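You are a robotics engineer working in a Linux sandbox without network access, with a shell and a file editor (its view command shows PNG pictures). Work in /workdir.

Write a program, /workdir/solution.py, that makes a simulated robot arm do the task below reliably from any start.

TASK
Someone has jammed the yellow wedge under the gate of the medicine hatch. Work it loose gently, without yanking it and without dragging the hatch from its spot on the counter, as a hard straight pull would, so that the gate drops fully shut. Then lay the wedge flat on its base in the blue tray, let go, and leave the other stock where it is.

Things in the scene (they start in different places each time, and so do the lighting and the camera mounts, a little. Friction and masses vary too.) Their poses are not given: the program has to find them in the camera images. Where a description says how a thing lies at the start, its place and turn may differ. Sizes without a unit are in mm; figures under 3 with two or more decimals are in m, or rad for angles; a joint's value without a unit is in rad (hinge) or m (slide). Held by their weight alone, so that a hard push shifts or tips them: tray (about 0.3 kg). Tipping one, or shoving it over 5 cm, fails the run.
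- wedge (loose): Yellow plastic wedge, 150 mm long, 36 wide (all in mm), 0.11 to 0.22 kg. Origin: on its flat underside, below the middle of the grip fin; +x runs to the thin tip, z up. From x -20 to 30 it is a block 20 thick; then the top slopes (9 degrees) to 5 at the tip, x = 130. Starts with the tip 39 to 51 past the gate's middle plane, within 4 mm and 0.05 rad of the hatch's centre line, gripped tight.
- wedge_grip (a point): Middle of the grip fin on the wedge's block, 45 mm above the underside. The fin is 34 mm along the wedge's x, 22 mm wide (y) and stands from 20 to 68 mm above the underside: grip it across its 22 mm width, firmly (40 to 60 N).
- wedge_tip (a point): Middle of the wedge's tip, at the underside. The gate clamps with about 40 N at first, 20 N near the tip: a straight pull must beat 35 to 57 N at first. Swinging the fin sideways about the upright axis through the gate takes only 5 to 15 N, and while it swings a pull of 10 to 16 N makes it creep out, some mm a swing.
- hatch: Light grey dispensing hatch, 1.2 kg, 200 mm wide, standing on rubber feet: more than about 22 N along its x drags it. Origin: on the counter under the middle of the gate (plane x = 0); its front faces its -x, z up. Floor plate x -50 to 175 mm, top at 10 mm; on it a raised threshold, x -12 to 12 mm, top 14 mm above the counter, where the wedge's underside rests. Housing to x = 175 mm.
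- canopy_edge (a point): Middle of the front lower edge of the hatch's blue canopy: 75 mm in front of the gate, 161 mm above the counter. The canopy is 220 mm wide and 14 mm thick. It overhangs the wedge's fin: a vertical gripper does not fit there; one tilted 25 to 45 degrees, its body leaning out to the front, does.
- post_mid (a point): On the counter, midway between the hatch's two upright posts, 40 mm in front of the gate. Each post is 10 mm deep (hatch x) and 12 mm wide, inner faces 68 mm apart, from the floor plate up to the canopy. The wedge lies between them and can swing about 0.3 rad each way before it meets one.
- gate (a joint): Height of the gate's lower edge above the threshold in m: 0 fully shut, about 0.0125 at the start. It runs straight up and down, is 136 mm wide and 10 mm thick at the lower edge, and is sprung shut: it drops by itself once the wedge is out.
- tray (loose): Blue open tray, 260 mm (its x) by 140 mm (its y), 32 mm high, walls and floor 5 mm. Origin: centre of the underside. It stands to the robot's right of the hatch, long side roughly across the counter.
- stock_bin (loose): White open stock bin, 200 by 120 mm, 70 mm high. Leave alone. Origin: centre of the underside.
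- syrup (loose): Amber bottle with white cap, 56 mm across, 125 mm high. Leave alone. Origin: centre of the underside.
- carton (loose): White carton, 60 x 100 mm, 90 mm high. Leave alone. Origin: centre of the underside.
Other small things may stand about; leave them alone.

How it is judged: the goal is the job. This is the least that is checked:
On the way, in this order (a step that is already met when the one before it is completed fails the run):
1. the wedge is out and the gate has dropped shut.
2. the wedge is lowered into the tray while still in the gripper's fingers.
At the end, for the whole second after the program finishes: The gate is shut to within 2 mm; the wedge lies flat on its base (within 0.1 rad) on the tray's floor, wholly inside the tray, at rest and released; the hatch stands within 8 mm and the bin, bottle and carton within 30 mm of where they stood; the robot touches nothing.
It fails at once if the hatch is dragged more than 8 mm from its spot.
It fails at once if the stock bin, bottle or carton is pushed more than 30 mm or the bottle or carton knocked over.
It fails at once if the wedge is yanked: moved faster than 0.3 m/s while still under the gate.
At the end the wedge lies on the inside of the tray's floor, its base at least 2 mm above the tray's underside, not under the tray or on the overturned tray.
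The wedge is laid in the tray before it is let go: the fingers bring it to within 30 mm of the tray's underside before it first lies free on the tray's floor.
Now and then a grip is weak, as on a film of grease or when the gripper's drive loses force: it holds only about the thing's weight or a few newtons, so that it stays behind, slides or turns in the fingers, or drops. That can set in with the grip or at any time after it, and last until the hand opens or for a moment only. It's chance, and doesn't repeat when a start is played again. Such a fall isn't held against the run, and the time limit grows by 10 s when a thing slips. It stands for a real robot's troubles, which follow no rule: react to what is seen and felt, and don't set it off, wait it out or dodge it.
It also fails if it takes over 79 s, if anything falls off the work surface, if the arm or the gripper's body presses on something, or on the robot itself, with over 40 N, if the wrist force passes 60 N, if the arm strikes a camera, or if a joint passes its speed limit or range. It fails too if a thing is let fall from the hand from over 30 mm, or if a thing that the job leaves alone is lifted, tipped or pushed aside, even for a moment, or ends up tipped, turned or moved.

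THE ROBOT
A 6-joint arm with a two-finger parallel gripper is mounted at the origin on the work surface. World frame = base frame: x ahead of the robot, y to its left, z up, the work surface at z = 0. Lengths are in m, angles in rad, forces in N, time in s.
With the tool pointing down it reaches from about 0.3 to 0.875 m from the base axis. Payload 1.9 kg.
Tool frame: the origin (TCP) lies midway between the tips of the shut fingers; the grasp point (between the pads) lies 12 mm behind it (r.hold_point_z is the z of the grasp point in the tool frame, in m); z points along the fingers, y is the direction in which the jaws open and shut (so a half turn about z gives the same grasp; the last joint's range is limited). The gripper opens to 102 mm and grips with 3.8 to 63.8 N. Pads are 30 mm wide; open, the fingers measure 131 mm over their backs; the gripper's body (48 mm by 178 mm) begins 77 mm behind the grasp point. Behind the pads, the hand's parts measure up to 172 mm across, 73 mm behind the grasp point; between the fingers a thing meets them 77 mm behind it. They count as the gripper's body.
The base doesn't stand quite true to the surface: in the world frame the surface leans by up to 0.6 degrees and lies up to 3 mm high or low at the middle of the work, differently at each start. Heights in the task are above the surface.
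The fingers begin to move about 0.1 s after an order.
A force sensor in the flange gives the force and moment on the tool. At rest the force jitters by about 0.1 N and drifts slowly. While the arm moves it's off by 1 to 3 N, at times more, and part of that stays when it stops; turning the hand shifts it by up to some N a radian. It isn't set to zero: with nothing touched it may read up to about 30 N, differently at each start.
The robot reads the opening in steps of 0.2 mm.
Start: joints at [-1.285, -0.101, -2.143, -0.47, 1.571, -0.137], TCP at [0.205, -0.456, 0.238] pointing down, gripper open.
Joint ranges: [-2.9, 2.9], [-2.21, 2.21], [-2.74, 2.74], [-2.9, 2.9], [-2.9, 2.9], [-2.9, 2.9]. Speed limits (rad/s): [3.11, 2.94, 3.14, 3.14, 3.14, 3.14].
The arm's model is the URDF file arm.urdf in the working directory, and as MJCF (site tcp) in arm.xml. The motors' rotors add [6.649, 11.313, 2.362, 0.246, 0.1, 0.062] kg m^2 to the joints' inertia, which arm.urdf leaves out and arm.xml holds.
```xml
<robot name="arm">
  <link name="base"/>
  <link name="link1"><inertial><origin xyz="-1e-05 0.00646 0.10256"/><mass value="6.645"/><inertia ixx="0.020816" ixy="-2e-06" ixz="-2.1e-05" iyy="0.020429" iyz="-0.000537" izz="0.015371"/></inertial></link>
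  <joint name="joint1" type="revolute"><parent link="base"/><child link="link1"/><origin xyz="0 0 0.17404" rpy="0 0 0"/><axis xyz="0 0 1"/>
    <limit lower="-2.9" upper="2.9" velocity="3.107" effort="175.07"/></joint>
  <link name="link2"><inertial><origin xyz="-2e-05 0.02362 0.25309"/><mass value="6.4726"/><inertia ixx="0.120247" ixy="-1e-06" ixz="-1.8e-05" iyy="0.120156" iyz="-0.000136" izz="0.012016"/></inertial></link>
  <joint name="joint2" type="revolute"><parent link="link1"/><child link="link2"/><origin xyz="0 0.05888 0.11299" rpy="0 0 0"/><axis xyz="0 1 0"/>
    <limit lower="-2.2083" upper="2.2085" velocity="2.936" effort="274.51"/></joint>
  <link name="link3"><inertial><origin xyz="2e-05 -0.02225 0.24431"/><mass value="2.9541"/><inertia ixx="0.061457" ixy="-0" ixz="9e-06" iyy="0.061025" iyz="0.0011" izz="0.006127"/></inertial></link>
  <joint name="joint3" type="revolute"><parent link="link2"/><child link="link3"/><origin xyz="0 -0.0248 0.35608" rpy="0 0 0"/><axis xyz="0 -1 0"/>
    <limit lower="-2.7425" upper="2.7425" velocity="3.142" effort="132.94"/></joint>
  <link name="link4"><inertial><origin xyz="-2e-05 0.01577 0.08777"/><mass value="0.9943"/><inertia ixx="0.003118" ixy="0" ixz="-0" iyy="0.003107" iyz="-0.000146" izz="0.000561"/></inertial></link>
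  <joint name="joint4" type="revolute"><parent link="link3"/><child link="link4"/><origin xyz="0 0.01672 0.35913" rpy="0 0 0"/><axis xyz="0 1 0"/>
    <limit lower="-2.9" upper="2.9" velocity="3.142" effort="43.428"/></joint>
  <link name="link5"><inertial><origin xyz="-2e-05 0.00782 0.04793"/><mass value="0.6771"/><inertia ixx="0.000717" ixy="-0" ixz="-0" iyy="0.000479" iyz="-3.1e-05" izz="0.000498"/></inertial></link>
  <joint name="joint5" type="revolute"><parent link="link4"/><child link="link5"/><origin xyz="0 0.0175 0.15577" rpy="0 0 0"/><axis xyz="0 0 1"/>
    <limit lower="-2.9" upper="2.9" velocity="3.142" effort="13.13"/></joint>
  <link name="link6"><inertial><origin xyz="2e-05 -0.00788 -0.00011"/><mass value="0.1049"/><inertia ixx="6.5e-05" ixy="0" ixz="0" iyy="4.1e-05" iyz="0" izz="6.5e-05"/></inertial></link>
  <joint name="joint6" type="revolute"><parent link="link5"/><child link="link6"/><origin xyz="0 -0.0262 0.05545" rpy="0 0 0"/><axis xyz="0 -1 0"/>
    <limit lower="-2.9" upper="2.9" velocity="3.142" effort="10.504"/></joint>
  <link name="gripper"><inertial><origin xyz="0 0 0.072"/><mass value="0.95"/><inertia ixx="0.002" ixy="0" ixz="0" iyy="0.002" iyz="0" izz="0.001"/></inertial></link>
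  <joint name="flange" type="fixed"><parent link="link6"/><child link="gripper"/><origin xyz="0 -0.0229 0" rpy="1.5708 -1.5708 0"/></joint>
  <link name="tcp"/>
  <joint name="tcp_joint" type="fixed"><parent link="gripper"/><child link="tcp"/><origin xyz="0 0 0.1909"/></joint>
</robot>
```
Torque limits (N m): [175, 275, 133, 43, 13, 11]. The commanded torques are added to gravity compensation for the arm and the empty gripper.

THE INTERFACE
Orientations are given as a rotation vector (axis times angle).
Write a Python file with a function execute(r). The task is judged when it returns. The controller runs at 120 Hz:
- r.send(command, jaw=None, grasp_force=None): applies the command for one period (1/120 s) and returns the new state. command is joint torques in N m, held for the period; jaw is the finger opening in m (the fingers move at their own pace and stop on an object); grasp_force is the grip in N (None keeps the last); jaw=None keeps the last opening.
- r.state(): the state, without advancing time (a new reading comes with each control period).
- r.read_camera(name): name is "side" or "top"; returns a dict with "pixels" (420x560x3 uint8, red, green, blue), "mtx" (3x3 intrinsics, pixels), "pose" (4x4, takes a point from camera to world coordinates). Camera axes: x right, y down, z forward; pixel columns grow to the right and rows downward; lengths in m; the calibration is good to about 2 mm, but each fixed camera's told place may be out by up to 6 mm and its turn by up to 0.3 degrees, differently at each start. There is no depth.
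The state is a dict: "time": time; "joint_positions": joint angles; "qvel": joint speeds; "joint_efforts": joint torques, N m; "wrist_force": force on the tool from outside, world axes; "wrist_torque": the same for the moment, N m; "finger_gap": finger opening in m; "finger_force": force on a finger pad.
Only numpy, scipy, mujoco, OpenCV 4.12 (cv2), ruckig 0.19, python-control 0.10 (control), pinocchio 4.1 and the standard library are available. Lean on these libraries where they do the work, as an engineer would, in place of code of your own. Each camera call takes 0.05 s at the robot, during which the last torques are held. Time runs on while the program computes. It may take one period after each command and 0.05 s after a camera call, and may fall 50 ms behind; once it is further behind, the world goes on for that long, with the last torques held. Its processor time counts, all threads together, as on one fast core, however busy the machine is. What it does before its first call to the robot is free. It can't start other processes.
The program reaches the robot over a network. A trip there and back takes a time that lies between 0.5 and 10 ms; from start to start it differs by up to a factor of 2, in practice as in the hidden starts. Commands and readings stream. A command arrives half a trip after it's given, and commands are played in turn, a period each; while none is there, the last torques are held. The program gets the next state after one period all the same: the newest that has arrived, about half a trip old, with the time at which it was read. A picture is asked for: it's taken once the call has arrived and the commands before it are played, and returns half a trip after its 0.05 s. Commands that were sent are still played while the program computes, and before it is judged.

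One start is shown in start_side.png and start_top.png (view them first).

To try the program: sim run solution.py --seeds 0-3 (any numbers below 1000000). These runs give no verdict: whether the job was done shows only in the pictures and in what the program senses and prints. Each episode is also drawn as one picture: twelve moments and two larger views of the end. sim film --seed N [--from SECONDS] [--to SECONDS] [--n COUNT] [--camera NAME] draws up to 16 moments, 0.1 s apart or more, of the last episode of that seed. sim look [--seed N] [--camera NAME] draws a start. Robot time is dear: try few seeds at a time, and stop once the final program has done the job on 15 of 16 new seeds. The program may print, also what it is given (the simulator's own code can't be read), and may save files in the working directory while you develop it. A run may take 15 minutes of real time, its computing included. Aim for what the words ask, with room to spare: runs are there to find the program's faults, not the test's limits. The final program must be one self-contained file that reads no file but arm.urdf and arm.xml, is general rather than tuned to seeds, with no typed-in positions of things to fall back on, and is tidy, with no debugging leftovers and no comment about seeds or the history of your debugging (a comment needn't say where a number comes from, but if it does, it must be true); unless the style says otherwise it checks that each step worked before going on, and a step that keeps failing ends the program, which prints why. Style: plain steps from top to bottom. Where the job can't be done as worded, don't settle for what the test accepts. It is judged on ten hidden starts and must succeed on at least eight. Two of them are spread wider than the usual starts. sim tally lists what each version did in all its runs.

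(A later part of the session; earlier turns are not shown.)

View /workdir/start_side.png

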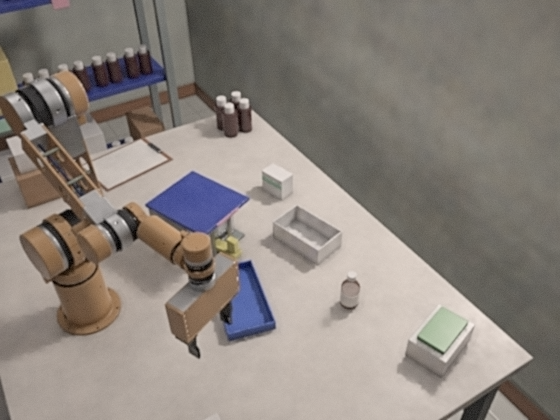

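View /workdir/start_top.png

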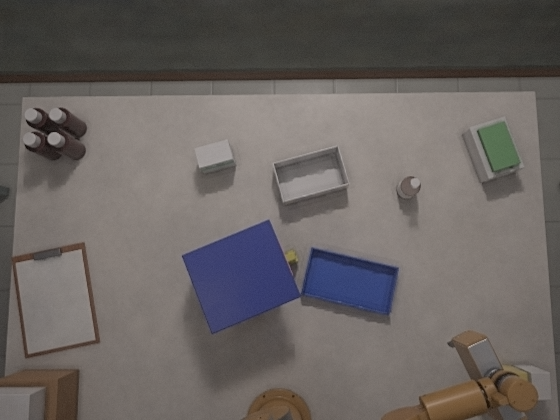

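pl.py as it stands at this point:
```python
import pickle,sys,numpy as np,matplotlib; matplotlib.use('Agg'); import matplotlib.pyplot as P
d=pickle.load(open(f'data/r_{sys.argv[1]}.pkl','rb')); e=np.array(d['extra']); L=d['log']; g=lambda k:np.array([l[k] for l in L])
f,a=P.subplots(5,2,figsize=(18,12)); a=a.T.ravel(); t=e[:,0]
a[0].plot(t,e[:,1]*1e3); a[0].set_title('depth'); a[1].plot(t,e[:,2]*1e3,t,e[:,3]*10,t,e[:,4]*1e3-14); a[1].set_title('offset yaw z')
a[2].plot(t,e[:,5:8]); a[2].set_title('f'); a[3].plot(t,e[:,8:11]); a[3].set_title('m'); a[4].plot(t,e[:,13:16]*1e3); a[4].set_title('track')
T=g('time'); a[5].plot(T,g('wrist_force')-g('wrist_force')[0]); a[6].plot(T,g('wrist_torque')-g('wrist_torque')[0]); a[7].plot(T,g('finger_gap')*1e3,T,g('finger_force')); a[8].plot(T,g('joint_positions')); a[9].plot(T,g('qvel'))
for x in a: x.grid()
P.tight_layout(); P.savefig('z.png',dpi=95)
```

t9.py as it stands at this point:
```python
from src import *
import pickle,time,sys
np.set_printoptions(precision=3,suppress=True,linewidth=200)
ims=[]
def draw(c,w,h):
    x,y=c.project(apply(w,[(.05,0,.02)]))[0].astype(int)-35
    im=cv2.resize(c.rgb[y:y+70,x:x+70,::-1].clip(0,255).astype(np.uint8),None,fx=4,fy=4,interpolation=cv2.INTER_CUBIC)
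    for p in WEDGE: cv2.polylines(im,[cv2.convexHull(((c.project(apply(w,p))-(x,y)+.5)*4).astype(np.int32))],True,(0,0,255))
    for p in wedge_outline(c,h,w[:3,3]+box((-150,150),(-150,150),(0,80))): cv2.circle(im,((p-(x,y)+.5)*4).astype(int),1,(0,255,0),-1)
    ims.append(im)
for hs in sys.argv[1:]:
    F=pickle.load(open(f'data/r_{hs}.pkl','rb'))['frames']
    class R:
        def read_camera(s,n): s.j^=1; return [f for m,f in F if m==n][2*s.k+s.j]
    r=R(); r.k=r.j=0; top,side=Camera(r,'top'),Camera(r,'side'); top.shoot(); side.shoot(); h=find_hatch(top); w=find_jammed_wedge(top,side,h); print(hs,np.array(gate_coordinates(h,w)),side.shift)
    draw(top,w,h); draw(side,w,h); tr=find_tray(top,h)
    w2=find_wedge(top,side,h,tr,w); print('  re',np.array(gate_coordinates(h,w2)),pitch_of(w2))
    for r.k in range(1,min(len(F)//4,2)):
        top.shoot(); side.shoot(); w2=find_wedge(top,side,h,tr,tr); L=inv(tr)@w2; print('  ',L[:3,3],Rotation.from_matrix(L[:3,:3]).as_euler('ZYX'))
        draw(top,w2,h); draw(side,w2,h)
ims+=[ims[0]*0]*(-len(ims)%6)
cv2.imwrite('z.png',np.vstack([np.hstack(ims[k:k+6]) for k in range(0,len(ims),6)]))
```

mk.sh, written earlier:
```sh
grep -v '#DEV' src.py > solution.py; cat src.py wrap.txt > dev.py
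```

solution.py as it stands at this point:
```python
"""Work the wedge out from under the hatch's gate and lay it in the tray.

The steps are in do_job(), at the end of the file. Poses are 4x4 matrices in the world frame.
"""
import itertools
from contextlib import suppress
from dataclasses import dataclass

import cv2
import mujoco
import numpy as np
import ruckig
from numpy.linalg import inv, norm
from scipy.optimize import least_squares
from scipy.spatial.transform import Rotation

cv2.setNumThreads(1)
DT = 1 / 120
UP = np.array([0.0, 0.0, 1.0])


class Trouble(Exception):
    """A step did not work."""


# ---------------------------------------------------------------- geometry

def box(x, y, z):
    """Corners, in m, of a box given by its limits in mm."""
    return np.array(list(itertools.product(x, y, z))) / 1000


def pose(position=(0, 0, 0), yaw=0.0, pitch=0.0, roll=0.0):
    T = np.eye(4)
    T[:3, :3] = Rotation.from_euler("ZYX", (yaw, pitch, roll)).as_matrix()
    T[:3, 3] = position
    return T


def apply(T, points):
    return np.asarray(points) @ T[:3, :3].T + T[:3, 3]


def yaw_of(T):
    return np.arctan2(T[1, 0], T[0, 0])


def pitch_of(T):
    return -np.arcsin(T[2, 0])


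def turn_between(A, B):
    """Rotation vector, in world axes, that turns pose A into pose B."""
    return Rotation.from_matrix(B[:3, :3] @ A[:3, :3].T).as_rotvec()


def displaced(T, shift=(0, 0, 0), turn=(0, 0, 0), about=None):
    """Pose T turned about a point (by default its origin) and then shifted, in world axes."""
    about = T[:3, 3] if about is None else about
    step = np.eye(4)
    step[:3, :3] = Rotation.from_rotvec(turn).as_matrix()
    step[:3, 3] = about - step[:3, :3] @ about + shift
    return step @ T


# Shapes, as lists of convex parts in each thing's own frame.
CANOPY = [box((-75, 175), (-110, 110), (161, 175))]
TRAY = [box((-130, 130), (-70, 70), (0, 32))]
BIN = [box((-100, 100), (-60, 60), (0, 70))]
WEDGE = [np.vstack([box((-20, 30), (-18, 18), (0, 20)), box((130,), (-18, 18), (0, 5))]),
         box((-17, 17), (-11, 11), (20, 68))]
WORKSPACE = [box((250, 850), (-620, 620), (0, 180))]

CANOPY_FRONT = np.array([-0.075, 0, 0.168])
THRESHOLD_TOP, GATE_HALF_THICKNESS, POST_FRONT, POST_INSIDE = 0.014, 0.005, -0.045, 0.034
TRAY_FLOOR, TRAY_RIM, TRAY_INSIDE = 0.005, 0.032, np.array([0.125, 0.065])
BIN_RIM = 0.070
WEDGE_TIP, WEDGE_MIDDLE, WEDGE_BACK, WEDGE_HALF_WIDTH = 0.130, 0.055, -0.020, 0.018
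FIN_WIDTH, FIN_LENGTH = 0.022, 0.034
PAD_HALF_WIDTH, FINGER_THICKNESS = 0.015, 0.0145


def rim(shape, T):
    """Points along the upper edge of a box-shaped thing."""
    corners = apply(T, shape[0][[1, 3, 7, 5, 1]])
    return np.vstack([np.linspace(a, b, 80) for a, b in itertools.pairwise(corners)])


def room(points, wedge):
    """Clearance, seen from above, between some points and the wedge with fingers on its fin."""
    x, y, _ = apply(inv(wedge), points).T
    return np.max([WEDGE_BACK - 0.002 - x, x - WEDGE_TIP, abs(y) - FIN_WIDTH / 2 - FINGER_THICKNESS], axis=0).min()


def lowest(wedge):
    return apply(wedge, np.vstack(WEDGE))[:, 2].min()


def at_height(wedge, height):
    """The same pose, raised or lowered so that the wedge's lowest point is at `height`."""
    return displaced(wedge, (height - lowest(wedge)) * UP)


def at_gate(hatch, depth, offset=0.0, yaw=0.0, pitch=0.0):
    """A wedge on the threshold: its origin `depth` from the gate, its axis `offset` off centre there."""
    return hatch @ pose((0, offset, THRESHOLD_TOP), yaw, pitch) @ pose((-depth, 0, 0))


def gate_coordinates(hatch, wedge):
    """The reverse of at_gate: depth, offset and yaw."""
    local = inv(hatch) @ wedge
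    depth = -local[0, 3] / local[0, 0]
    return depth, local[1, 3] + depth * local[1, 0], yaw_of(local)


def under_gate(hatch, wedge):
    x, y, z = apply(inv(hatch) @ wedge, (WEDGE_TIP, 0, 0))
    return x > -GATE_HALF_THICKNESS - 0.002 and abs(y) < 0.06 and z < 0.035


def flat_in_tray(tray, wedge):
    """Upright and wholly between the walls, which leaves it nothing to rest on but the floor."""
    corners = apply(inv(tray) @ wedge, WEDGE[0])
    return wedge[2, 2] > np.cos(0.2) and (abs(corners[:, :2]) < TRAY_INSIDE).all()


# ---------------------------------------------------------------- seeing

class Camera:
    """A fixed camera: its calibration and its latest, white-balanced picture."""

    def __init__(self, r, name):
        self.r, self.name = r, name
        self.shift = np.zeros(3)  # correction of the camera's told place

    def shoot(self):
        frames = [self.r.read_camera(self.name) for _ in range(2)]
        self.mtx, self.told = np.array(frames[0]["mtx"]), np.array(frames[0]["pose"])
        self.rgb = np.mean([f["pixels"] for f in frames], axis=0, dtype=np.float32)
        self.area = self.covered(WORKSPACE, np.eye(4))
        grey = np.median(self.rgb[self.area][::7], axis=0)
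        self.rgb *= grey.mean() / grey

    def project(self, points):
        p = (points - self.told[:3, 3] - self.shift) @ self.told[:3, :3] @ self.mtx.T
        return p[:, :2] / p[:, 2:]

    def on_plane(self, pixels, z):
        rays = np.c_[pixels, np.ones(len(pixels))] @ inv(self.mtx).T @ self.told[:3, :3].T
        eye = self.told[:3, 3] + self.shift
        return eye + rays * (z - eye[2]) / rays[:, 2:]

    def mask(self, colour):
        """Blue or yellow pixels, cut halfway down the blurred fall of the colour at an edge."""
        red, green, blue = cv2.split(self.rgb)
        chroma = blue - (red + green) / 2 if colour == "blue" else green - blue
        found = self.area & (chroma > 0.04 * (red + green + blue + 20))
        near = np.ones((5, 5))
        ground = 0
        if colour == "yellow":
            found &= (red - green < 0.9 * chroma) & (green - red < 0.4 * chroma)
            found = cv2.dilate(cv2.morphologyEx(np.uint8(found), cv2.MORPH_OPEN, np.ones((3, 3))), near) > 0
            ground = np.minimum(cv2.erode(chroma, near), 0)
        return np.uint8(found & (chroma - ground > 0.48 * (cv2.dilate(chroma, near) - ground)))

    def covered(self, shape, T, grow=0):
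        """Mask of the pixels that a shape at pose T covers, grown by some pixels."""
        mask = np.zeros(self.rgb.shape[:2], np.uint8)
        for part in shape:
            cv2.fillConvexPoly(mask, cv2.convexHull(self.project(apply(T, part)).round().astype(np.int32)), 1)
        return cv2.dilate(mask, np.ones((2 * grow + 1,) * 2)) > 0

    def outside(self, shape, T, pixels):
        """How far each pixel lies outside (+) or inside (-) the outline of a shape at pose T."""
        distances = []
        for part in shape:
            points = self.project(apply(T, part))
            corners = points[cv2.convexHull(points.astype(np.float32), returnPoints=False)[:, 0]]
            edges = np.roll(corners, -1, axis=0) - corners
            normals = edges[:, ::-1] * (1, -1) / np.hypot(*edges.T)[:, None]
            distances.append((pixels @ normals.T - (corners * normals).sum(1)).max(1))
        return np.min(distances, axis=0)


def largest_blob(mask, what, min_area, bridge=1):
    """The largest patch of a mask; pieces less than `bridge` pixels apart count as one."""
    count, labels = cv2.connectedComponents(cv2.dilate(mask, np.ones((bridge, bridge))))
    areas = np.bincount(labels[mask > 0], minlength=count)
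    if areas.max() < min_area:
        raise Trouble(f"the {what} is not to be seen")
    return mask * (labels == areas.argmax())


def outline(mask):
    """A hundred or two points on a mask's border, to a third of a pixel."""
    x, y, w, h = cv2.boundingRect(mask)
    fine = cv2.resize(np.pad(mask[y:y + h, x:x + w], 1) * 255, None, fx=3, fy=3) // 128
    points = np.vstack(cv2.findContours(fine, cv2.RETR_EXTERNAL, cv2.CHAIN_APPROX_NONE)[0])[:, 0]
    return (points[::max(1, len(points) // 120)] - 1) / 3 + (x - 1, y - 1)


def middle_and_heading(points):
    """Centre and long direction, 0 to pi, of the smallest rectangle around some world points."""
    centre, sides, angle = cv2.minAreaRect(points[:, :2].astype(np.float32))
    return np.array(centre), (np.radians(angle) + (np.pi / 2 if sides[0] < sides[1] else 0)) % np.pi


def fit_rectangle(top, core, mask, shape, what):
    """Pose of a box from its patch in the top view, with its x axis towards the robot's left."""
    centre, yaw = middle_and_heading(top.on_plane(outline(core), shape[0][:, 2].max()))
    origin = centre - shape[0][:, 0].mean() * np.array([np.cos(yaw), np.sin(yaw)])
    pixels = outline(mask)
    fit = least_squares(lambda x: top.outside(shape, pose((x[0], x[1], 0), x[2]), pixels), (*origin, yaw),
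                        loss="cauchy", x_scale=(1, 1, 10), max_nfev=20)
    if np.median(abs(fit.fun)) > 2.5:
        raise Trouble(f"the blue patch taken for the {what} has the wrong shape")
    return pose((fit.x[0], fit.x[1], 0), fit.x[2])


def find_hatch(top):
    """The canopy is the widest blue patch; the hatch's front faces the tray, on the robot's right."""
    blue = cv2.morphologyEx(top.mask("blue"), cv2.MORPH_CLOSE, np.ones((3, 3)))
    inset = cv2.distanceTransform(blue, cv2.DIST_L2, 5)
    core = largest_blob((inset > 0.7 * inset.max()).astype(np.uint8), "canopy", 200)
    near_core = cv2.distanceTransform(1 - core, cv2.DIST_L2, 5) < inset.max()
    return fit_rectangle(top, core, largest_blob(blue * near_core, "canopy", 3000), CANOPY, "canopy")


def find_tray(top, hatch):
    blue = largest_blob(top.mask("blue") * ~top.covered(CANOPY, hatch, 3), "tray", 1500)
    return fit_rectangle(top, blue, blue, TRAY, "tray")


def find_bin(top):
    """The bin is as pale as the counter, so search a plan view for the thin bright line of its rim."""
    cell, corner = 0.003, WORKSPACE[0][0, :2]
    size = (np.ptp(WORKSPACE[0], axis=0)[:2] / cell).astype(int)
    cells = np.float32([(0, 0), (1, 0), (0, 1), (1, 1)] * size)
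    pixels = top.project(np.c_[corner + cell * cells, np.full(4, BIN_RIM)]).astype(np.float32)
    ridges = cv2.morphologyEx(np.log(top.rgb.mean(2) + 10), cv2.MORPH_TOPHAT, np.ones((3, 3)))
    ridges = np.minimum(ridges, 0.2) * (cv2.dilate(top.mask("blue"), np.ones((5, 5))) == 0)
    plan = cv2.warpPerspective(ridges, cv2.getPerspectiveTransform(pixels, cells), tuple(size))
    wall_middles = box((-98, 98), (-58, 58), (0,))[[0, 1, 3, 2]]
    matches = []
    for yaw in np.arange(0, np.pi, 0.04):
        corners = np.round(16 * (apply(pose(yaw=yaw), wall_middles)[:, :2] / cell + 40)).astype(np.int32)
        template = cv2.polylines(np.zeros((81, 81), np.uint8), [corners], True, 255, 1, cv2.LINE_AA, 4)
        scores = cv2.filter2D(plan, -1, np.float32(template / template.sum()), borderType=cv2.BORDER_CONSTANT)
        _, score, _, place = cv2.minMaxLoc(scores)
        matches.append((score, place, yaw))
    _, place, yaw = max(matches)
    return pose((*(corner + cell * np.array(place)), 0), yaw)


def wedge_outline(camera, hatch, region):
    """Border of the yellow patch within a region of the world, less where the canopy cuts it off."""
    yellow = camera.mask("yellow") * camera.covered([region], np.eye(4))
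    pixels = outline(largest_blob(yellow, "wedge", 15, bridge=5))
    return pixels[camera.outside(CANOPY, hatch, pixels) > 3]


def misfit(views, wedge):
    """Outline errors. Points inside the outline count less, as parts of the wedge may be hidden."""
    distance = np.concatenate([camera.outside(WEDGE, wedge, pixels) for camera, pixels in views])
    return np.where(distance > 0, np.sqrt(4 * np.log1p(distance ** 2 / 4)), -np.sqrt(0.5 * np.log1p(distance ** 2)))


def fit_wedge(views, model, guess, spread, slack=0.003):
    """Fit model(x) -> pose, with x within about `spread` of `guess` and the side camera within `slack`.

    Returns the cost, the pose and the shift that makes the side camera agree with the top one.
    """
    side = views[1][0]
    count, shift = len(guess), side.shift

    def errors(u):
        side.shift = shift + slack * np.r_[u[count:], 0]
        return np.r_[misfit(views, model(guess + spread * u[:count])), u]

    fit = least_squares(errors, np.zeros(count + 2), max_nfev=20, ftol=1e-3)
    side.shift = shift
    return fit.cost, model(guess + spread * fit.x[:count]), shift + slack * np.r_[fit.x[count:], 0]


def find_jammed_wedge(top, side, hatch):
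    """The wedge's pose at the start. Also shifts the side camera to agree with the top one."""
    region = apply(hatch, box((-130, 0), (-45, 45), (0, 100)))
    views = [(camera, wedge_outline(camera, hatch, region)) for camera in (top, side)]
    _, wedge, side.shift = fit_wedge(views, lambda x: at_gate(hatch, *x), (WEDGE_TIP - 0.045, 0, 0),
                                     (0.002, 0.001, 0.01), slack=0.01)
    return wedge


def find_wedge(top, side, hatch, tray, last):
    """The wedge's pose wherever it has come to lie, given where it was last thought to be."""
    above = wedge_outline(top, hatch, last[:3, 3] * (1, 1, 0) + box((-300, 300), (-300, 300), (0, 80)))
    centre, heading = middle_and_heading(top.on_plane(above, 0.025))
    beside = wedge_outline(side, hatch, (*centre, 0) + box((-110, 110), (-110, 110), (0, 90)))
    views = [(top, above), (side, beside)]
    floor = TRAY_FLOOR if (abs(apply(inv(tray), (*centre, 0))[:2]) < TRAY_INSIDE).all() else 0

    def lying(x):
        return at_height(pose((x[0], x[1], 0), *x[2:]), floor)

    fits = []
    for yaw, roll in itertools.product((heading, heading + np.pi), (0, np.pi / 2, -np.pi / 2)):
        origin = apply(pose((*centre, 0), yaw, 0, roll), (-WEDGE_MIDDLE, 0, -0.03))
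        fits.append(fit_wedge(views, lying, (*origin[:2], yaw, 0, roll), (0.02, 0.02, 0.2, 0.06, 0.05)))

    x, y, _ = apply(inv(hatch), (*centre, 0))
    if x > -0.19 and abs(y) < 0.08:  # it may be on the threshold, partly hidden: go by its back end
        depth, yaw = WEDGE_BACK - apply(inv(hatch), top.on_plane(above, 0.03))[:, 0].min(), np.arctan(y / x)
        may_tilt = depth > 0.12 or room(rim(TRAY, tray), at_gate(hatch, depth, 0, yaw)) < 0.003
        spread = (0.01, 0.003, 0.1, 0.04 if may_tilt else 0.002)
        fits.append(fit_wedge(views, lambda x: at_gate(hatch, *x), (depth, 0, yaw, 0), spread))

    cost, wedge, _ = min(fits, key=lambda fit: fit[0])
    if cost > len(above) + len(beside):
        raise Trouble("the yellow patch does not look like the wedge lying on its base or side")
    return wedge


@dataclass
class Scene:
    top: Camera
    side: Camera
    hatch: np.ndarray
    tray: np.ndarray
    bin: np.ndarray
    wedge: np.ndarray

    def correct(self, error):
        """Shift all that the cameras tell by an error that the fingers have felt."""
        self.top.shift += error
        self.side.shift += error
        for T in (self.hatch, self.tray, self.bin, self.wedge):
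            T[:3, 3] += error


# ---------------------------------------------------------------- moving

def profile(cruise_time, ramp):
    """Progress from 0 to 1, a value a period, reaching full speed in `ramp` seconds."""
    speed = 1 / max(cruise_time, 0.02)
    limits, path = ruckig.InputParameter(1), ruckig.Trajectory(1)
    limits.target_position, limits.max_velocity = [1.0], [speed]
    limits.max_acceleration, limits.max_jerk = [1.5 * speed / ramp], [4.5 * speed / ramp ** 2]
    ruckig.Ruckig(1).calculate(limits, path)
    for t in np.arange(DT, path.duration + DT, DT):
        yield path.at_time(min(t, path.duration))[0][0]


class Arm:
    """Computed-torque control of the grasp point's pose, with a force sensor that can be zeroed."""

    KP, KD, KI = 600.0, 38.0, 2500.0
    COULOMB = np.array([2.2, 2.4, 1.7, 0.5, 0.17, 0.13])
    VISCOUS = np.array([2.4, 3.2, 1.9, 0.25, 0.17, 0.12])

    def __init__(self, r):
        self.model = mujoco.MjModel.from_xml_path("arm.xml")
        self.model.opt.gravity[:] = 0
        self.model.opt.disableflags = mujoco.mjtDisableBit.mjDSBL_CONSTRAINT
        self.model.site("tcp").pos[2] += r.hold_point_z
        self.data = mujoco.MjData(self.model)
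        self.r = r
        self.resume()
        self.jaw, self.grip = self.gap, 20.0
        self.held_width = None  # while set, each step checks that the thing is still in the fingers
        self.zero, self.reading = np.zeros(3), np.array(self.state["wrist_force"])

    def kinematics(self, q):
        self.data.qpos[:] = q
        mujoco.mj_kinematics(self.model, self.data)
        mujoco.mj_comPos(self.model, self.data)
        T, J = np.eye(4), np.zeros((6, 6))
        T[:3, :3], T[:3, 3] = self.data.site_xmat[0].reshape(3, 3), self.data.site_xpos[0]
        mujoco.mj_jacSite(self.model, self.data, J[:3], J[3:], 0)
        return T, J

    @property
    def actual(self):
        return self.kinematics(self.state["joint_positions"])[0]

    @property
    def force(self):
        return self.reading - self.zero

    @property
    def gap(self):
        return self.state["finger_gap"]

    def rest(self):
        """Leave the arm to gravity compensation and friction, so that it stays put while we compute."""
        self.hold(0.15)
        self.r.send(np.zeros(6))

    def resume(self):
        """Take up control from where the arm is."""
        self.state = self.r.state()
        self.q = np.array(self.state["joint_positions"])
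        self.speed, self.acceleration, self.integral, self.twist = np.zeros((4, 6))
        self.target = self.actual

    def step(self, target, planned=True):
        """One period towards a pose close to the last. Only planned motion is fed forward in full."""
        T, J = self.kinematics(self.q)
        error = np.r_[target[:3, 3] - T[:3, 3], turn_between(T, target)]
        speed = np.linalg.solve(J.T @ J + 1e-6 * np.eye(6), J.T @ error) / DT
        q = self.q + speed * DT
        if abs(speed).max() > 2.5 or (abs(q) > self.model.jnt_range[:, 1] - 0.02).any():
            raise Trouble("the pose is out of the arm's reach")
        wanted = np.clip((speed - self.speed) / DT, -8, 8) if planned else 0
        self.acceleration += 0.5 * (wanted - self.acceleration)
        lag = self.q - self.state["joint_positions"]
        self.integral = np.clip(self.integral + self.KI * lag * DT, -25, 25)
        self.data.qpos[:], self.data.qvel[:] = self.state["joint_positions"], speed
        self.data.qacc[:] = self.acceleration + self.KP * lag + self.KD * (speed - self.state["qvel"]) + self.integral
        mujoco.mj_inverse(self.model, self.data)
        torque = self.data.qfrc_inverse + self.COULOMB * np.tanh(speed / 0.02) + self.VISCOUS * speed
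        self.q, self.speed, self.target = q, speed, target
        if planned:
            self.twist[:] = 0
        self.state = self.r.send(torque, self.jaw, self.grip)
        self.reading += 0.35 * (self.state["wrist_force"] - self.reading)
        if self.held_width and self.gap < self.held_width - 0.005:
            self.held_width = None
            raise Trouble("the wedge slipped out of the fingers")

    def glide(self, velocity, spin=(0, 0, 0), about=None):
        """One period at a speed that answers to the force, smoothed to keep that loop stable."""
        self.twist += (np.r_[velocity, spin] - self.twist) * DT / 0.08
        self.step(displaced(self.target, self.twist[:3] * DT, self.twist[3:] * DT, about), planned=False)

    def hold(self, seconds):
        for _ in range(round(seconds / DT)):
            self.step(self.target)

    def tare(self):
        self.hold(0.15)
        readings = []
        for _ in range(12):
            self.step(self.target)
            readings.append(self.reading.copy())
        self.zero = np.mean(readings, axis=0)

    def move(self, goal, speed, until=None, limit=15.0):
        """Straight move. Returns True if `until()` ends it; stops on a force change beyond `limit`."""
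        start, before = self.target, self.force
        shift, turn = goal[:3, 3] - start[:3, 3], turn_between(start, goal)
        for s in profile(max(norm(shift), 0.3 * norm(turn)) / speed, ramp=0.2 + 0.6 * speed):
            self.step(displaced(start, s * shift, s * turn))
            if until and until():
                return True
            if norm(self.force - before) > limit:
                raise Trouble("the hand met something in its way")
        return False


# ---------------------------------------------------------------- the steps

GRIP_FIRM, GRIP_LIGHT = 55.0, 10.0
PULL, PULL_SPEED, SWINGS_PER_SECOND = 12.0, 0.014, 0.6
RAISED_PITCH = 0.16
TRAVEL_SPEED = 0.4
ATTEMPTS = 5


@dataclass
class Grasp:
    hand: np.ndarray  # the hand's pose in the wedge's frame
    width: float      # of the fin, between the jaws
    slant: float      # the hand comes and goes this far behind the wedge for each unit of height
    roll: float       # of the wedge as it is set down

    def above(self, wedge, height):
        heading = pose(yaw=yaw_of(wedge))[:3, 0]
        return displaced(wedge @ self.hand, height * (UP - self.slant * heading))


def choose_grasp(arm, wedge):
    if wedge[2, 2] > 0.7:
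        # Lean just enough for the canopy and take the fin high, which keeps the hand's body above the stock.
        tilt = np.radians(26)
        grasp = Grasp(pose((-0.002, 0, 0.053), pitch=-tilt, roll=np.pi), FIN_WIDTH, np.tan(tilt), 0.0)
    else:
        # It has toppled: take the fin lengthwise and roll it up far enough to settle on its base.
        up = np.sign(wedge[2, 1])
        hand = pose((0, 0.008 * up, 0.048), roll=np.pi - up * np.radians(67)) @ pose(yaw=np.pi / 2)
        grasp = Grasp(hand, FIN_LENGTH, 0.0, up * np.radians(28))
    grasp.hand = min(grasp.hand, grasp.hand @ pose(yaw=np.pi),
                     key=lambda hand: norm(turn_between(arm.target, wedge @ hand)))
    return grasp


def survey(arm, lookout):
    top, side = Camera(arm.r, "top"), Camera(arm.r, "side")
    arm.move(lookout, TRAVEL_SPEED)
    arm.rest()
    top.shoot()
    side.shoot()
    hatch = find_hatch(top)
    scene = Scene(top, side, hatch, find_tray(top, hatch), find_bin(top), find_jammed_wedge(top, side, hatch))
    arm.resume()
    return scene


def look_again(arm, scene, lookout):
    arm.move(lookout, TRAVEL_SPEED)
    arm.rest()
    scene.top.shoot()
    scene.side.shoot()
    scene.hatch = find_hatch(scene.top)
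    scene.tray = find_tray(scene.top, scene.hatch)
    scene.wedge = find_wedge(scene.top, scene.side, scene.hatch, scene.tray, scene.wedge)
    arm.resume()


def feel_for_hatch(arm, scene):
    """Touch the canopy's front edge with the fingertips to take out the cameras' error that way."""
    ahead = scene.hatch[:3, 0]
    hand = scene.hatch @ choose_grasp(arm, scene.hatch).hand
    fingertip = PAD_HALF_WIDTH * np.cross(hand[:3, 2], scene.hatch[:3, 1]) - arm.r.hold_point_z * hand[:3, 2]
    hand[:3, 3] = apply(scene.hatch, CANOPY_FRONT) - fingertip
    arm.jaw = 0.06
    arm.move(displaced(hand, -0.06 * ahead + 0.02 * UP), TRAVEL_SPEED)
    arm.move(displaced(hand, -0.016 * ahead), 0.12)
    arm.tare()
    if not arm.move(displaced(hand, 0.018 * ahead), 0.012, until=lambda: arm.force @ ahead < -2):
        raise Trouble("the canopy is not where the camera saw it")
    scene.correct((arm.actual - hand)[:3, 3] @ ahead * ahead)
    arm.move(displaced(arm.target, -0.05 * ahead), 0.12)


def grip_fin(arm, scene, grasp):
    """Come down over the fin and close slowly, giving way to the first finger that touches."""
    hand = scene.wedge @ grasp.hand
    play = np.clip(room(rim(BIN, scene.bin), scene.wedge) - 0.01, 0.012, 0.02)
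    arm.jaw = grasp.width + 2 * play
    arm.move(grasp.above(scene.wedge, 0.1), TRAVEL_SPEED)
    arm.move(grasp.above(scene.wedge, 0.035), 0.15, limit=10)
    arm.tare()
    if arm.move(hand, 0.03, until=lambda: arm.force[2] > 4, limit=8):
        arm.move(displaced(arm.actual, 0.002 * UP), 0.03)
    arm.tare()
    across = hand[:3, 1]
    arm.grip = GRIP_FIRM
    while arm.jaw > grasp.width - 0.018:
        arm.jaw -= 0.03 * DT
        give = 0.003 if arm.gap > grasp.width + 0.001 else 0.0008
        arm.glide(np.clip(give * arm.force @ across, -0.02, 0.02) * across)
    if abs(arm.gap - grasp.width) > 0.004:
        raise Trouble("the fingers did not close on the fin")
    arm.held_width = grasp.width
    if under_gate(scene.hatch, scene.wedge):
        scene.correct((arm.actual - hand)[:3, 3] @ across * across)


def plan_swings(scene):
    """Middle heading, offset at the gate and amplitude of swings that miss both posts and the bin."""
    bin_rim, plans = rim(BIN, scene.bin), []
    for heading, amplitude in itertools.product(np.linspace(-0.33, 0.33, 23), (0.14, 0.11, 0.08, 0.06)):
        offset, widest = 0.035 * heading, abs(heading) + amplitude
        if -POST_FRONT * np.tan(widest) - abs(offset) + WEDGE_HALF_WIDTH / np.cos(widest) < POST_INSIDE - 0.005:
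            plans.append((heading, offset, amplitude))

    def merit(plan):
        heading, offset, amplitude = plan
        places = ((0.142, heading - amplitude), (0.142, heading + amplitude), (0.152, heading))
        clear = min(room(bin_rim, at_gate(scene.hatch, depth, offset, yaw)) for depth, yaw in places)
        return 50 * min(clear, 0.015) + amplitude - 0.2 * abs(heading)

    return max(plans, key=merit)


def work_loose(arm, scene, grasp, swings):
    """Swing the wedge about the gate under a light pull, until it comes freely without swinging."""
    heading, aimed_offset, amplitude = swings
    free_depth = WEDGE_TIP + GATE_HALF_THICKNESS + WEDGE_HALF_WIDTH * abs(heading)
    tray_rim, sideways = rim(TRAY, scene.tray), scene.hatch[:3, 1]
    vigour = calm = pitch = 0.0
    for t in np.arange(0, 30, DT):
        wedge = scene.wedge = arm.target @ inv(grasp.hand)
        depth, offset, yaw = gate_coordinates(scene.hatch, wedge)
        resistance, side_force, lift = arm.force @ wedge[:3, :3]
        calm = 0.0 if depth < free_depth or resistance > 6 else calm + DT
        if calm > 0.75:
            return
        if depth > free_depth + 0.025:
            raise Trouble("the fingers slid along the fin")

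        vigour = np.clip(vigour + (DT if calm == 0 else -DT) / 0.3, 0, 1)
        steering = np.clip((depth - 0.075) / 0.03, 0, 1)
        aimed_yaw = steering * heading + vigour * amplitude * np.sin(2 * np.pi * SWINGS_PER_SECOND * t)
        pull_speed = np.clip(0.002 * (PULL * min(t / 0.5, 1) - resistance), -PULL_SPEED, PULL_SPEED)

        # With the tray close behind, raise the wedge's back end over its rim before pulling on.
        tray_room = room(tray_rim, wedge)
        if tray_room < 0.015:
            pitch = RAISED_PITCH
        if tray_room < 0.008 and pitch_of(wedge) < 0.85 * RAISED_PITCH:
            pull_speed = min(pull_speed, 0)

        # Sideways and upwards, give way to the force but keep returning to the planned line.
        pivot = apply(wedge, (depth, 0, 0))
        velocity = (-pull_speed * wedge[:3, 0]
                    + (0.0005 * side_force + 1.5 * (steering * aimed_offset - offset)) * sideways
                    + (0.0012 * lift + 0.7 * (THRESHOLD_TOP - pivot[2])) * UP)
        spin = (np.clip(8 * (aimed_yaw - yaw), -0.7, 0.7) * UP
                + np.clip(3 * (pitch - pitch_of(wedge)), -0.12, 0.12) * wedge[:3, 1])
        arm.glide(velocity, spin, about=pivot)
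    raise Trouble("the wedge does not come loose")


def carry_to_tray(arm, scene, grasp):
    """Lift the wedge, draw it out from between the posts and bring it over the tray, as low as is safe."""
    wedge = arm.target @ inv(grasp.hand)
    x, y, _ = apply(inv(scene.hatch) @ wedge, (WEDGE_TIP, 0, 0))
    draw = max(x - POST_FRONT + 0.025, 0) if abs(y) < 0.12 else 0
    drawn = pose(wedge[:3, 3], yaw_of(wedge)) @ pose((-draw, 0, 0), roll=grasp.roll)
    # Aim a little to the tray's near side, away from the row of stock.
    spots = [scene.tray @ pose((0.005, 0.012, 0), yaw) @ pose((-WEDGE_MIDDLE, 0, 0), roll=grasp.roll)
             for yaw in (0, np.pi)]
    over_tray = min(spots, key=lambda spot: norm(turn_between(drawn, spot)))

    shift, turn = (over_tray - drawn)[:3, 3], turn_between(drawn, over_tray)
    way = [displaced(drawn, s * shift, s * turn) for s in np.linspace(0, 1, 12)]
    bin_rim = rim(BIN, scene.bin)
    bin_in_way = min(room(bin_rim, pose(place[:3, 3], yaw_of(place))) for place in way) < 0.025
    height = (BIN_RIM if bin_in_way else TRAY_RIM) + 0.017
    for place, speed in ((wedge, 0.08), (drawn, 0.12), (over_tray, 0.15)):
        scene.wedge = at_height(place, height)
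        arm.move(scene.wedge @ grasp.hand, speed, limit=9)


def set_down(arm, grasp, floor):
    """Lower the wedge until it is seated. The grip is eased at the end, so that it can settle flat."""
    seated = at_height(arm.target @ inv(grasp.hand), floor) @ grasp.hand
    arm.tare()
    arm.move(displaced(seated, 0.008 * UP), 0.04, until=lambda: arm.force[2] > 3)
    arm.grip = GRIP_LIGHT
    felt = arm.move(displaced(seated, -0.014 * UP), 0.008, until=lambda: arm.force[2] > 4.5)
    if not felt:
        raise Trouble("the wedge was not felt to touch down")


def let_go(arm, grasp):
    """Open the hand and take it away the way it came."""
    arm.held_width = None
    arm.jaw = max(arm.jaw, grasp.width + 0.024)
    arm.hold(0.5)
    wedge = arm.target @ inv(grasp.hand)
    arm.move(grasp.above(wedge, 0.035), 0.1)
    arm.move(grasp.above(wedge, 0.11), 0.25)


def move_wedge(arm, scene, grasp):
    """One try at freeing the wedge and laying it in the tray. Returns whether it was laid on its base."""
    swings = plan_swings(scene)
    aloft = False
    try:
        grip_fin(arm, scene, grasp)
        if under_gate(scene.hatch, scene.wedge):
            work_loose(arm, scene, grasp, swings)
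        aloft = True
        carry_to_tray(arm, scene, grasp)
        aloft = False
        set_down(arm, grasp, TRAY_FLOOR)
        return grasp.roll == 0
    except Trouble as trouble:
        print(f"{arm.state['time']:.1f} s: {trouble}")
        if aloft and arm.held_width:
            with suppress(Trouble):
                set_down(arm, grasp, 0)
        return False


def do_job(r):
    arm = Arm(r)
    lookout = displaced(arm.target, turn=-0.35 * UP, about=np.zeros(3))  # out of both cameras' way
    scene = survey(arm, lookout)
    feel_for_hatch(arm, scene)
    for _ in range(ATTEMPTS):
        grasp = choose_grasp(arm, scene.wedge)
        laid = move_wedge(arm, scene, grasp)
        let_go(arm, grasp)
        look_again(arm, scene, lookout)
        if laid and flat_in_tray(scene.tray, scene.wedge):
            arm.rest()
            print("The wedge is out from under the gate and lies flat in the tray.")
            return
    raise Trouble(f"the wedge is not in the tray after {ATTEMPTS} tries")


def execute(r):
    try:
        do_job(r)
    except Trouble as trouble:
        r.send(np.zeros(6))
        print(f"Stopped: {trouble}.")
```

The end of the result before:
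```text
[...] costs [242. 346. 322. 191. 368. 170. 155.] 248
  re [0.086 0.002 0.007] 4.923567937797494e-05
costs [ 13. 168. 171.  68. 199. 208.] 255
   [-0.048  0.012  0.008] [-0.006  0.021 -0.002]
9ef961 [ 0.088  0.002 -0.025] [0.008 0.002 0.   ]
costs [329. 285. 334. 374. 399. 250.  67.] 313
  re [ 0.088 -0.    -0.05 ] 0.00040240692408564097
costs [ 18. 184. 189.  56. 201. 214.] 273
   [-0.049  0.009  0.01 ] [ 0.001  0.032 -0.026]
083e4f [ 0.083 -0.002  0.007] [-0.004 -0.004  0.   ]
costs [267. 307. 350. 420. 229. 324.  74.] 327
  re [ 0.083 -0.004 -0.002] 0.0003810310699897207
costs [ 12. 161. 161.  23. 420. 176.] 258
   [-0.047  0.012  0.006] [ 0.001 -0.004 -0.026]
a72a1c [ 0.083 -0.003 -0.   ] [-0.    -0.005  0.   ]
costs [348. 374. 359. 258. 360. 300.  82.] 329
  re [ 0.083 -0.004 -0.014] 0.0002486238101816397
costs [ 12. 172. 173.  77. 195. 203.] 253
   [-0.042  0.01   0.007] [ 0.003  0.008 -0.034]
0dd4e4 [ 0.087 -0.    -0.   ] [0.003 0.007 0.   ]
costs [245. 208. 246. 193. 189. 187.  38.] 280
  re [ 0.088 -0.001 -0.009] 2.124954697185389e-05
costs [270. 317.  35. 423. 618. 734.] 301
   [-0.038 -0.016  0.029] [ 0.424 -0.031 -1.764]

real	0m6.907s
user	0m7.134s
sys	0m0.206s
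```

```bash
cd /workdir; python - <<'E'
s=open('src.py').read()
a='''(0.02, 0.02, 0.2, 0.06, 0.05)))
'''
s=s.replace(a,a+'''    fits = [fit for fit in fits if not behind_gate(hatch, fit[1])]
''')
s=s.replace('''def flat_in_tray''','''def behind_gate(hatch, wedge):
    x, y, _ = apply(inv(hatch) @ wedge, np.vstack(WEDGE)).T
    return ((x > 0.005) & (abs(y) < 0.1)).any()


def flat_in_tray''')
s=s.replace("min(fits, key=lambda fit: fit[0])","min(fits, key=lambda fit: fit[0], default=(np.inf, None, None))")
open('src.py','w').write(s)
E
sh mk.sh
cat > f1.txt <<'E'
_st={'t':None}
def FAULT(s,jaw,g):
    if not s.log: return jaw,g
    L=s.log[-1]
    if _st['t'] is None and L['finger_force']>40: _st['t']=L['time']
    if _st['t'] and T0<L['time']-_st['t']<T0+DUR and jaw<0.03: return 0.0235,g
    return jaw,g
E
(cat dev.py f1.txt; echo "T0,DUR=1.6,3.0") > dev1.py; cat dev.py f2.txt > dev2.py; (cat dev.py f1.txt; echo "T0,DUR=3.2,1.3") > dev3.py
sim run dev1.py --seeds 5; sim run dev2.py --seeds 3; sim run dev3.py --seeds 6
```

```text
seed 5: ran (41.21 s, 0.53 s of it while the program computed)
  peaks (forces smoothed over 0.04 s; joint_speed as a share of its limit): {'wrist_N': 8.51, 'joint_speed': 0.3}
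  printed:
    touch -0.0005 side [-0.0044  0.0014  0.    ]
    plan [0.   0.   0.14] gate coords [ 0.0861 -0.0004 -0.0124]
    grip [-0.0001 -0.0013  0.0002] 0.021888 [ 0.9 -1.1 -1. ] 11.675
    17.6 s: the fingers slid along the fin
    costs [ 55. 156. 150. 142. 222. 243.  72.] 240
    seen [ 0.2476 -0.0767  0.0045] [ 0.028 -0.173  0.057] hatch [ 0. -0.] -0.001
    plan [0.   0.   0.14] gate coords [0.1337 0.0027 0.0341]
    grip [ 0.     -0.0005  0.0003] 0.022059000000000002 [-0.3 -0.2 -1.7] 28.8333
    out 0.1452 29.8583
    carry 0.049
    down True -0.0004 35.7
    costs [ 15. 195. 196. 113. 236. 251.] 267
    seen [-0.0477  0.0127  0.0061] [-0.012  0.008 -0.001] hatch [-0.0002 -0.0005] 0.0008
    The wedge is out from under the gate and lies flat in the tray.
    log 285120
seed 5 drawn, picture: /workdir/pics/film_21_5.png
1 run
seed 3: stopped at 17.19 s: the program stopped with an error, or used up its computing time (17.19 s, 0.34 s of it while the program computed)
  peaks (forces smoothed over 0.04 s; joint_speed as a share of its limit): {'wrist_N': 9.45, 'joint_speed': 0.26}
  printed:
    Traceback (most recent call last):
    ValueError: not enough values to unpack (expected 2, got 0)
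    
    During handling of the above exception, another exception occurred:
    
    Traceback (most recent call last):
      File "/workdir/dev2.py", line 731, in execute
        try: _execute(rec)
             ~~~~~~~~^^^^^
      File "/workdir/dev2.py", line 713, in execute
        do_job(r)
        ~~~~~~^^^
      File "/workdir/dev2.py", line 700, in do_job
        laid = move_wedge(arm, scene, grasp)
      File "/workdir/dev2.py", line 680, in move_wedge
        carry_to_tray(arm, scene, grasp)
        ~~~~~~~~~~~~~^^^^^^^^^^^^^^^^^^^
      File "/workdir/dev2.py", line 745, in carry_to_tray
        _carry(arm,scene,grasp)
        ~~~~~~^^^^^^^^^^^^^^^^^
      File "/workdir/dev2.py", line 645, in carry_to_tray
        arm.move(scene.wedge @ grasp.hand, speed, limit=9)
        ~~~~~~~~^^^^^^^^^^^^^^^^^^^^^^^^^^^^^^^^^^^^^^^^^^
      File "/workdir/dev2.py", line 459, in move
        self.step(displaced(start, s * shift, s * turn))
        ~~~~~~~~~^^^^^^^^^^^^^^^^^^^^^^^^^^^^^^^^^^^^^^^
      File "/workdir/dev2.py", line 431, in step
        self.state = self.r.send(torque, self.jaw, self.grip)
                     ~~~~~~~~~~~^^^^^^^^^^^^^^^^^^^^^^^^^^^^^
      File "/workdir/dev2.py", line 724, in send
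        if FAULT: jaw, grasp_force = FAULT(s, jaw, grasp_force)
                                     ~~~~~^^^^^^^^^^^^^^^^^^^^^
      File "/workdir/dev2.py", line 742, in FAULT
        w=arm.target@inv(grasp); x,y,_=apply(inv(scene.tray)@w,(0.03,0,0))
                     ~~~^^^^^^^
    numpy.linalg.LinAlgError: 0-dimensional array given. Array must be at least two-dimensional
    touch 0.0039 side [ 0.0064 -0.0043  0.    ]
    plan [0.   0.   0.14] gate coords [ 0.0873 -0.0003 -0.0001]
    grip [-0.0001  0.0004  0.0002] 0.021888 [-0.6 -0.  -2.4] 12.125
    out 0.1474 17.1917
    carry 0.049
    log 0dd4e4
seed 3 drawn, picture: /workdir/pics/film_22_3.png
1 run
seed 6: ran (28.92 s, 0.49 s of it while the program computed)
  peaks (forces smoothed over 0.04 s; joint_speed as a share of its limit): {'wrist_N': 9.07, 'joint_speed': 0.33}
  printed:
    touch 0.0019 side [-0.009   0.0104  0.    ]
    plan [0.   0.   0.14] gate coords [ 0.0849  0.0017 -0.0041]
    grip [-0.0003 -0.0006  0.0002] 0.021888 [-0.8 -1.7  1.8] 11.7583
    out 0.1592 17.95
    carry 0.049
    down True 0.0014 23.6
    costs [ 12. 176. 178.  37. 190. 204.] 273
    seen [-0.0408  0.0123  0.0087] [-0.003  0.026  0.017] hatch [-0.0006 -0.0001] 0.0032
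    The wedge is out from under the gate and lies flat in the tray.
    log 8a38bb
seed 6 drawn, picture: /workdir/pics/film_23_6.png
1 run
```

```bash
cd /workdir; sed -i 's/inv(grasp)/inv(grasp.hand)/' f2.txt; cat dev.py f2.txt > dev2.py; sim run dev2.py --seeds 3; python pl.py 285120; cp z.png z1.png; python t9.py 285120
```

View /workdir/z1.png

View /workdir/z.png

```text
seed 3: ran (67.54 s, 0.82 s of it while the program computed)
  peaks (forces smoothed over 0.04 s; joint_speed as a share of its limit): {'wrist_N': 9.32, 'joint_speed': 0.73}
  printed:
    touch 0.0039 side [ 0.0064 -0.0043  0.    ]
    plan [0.   0.   0.14] gate coords [ 0.0873 -0.0003 -0.0001]
    grip [-0.      0.0002  0.0001] 0.021888 [ 0.2  0.4 -1.7] 11.9833
    out 0.1473 17.1
    carry 0.049
    drop at 19.5833
    20.1 s: the wedge slipped out of the fingers
    costs [275. 322.  37. 427. 617. 731.] 299
    seen [-0.0367 -0.0138  0.0297] [ 0.491 -0.04  -1.767] hatch [-0.0001 -0.    ] -0.0004
    plan [0.   0.   0.14] gate coords [0.2723 0.2805 0.3219]
    grip [0.0001 0.0001 0.    ] 0.033516000000000004 [ 0.3 -0.1 -0.2] 29.45
    carry 0.049
    down True -0.0011 37.6417
    costs [ 14. 202. 201.  77. 228. 239.] 264
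    seen [-0.0501  0.0241  0.009 ] [ 0.041  0.022 -0.065] hatch [-0.0002 -0.0001] 0.0005
    plan [0.   0.   0.14] gate coords [ 0.2671  0.1998 -0.1294]
    grip [ 0.     -0.0007  0.0002] 0.021888 [-1.   0.3  6.7] 47.875
    carry 0.049
    48.0 s: the hand met something in its way
    down True 0.0054 48.95
    costs [ 15. 353. 204.  76. 228. 239.] 264
    seen [-0.0506  0.0242  0.0083] [ 0.038  0.016 -0.065] hatch [-0.0002 -0.0001] 0.0002
    plan [0.   0.   0.14] gate coords [ 0.2676  0.1991 -0.132 ]
    grip [-0.      0.      0.0002] 0.022059000000000002 [-0.7  1.3  5.2] 58.7083
    carry 0.049
    down True 0.0044 62.2833
    costs [ 17. 201. 201.  69. 422. 218.] 260
    seen [-0.0511  0.0121  0.0095] [ 0.005  0.026 -0.064] hatch [-0.0002 -0.0001] 0.0002
    The wedge is out from under the gate and lies flat in the tray.
    log 0dd4e4
seed 3 drawn, picture: /workdir/pics/film_24_3.png
1 run
285120 [ 0.086 -0.    -0.012] [-0.001 -0.004  0.   ]
costs [286. 275. 277. 260. 270.  58.] 300
  re [ 0.086 -0.003 -0.039] 0.00031075278673892474
costs [ 55. 156. 150. 142. 222. 243.  72.] 240
   [ 0.248 -0.077  0.004] [ 0.027 -0.173  0.057]
```

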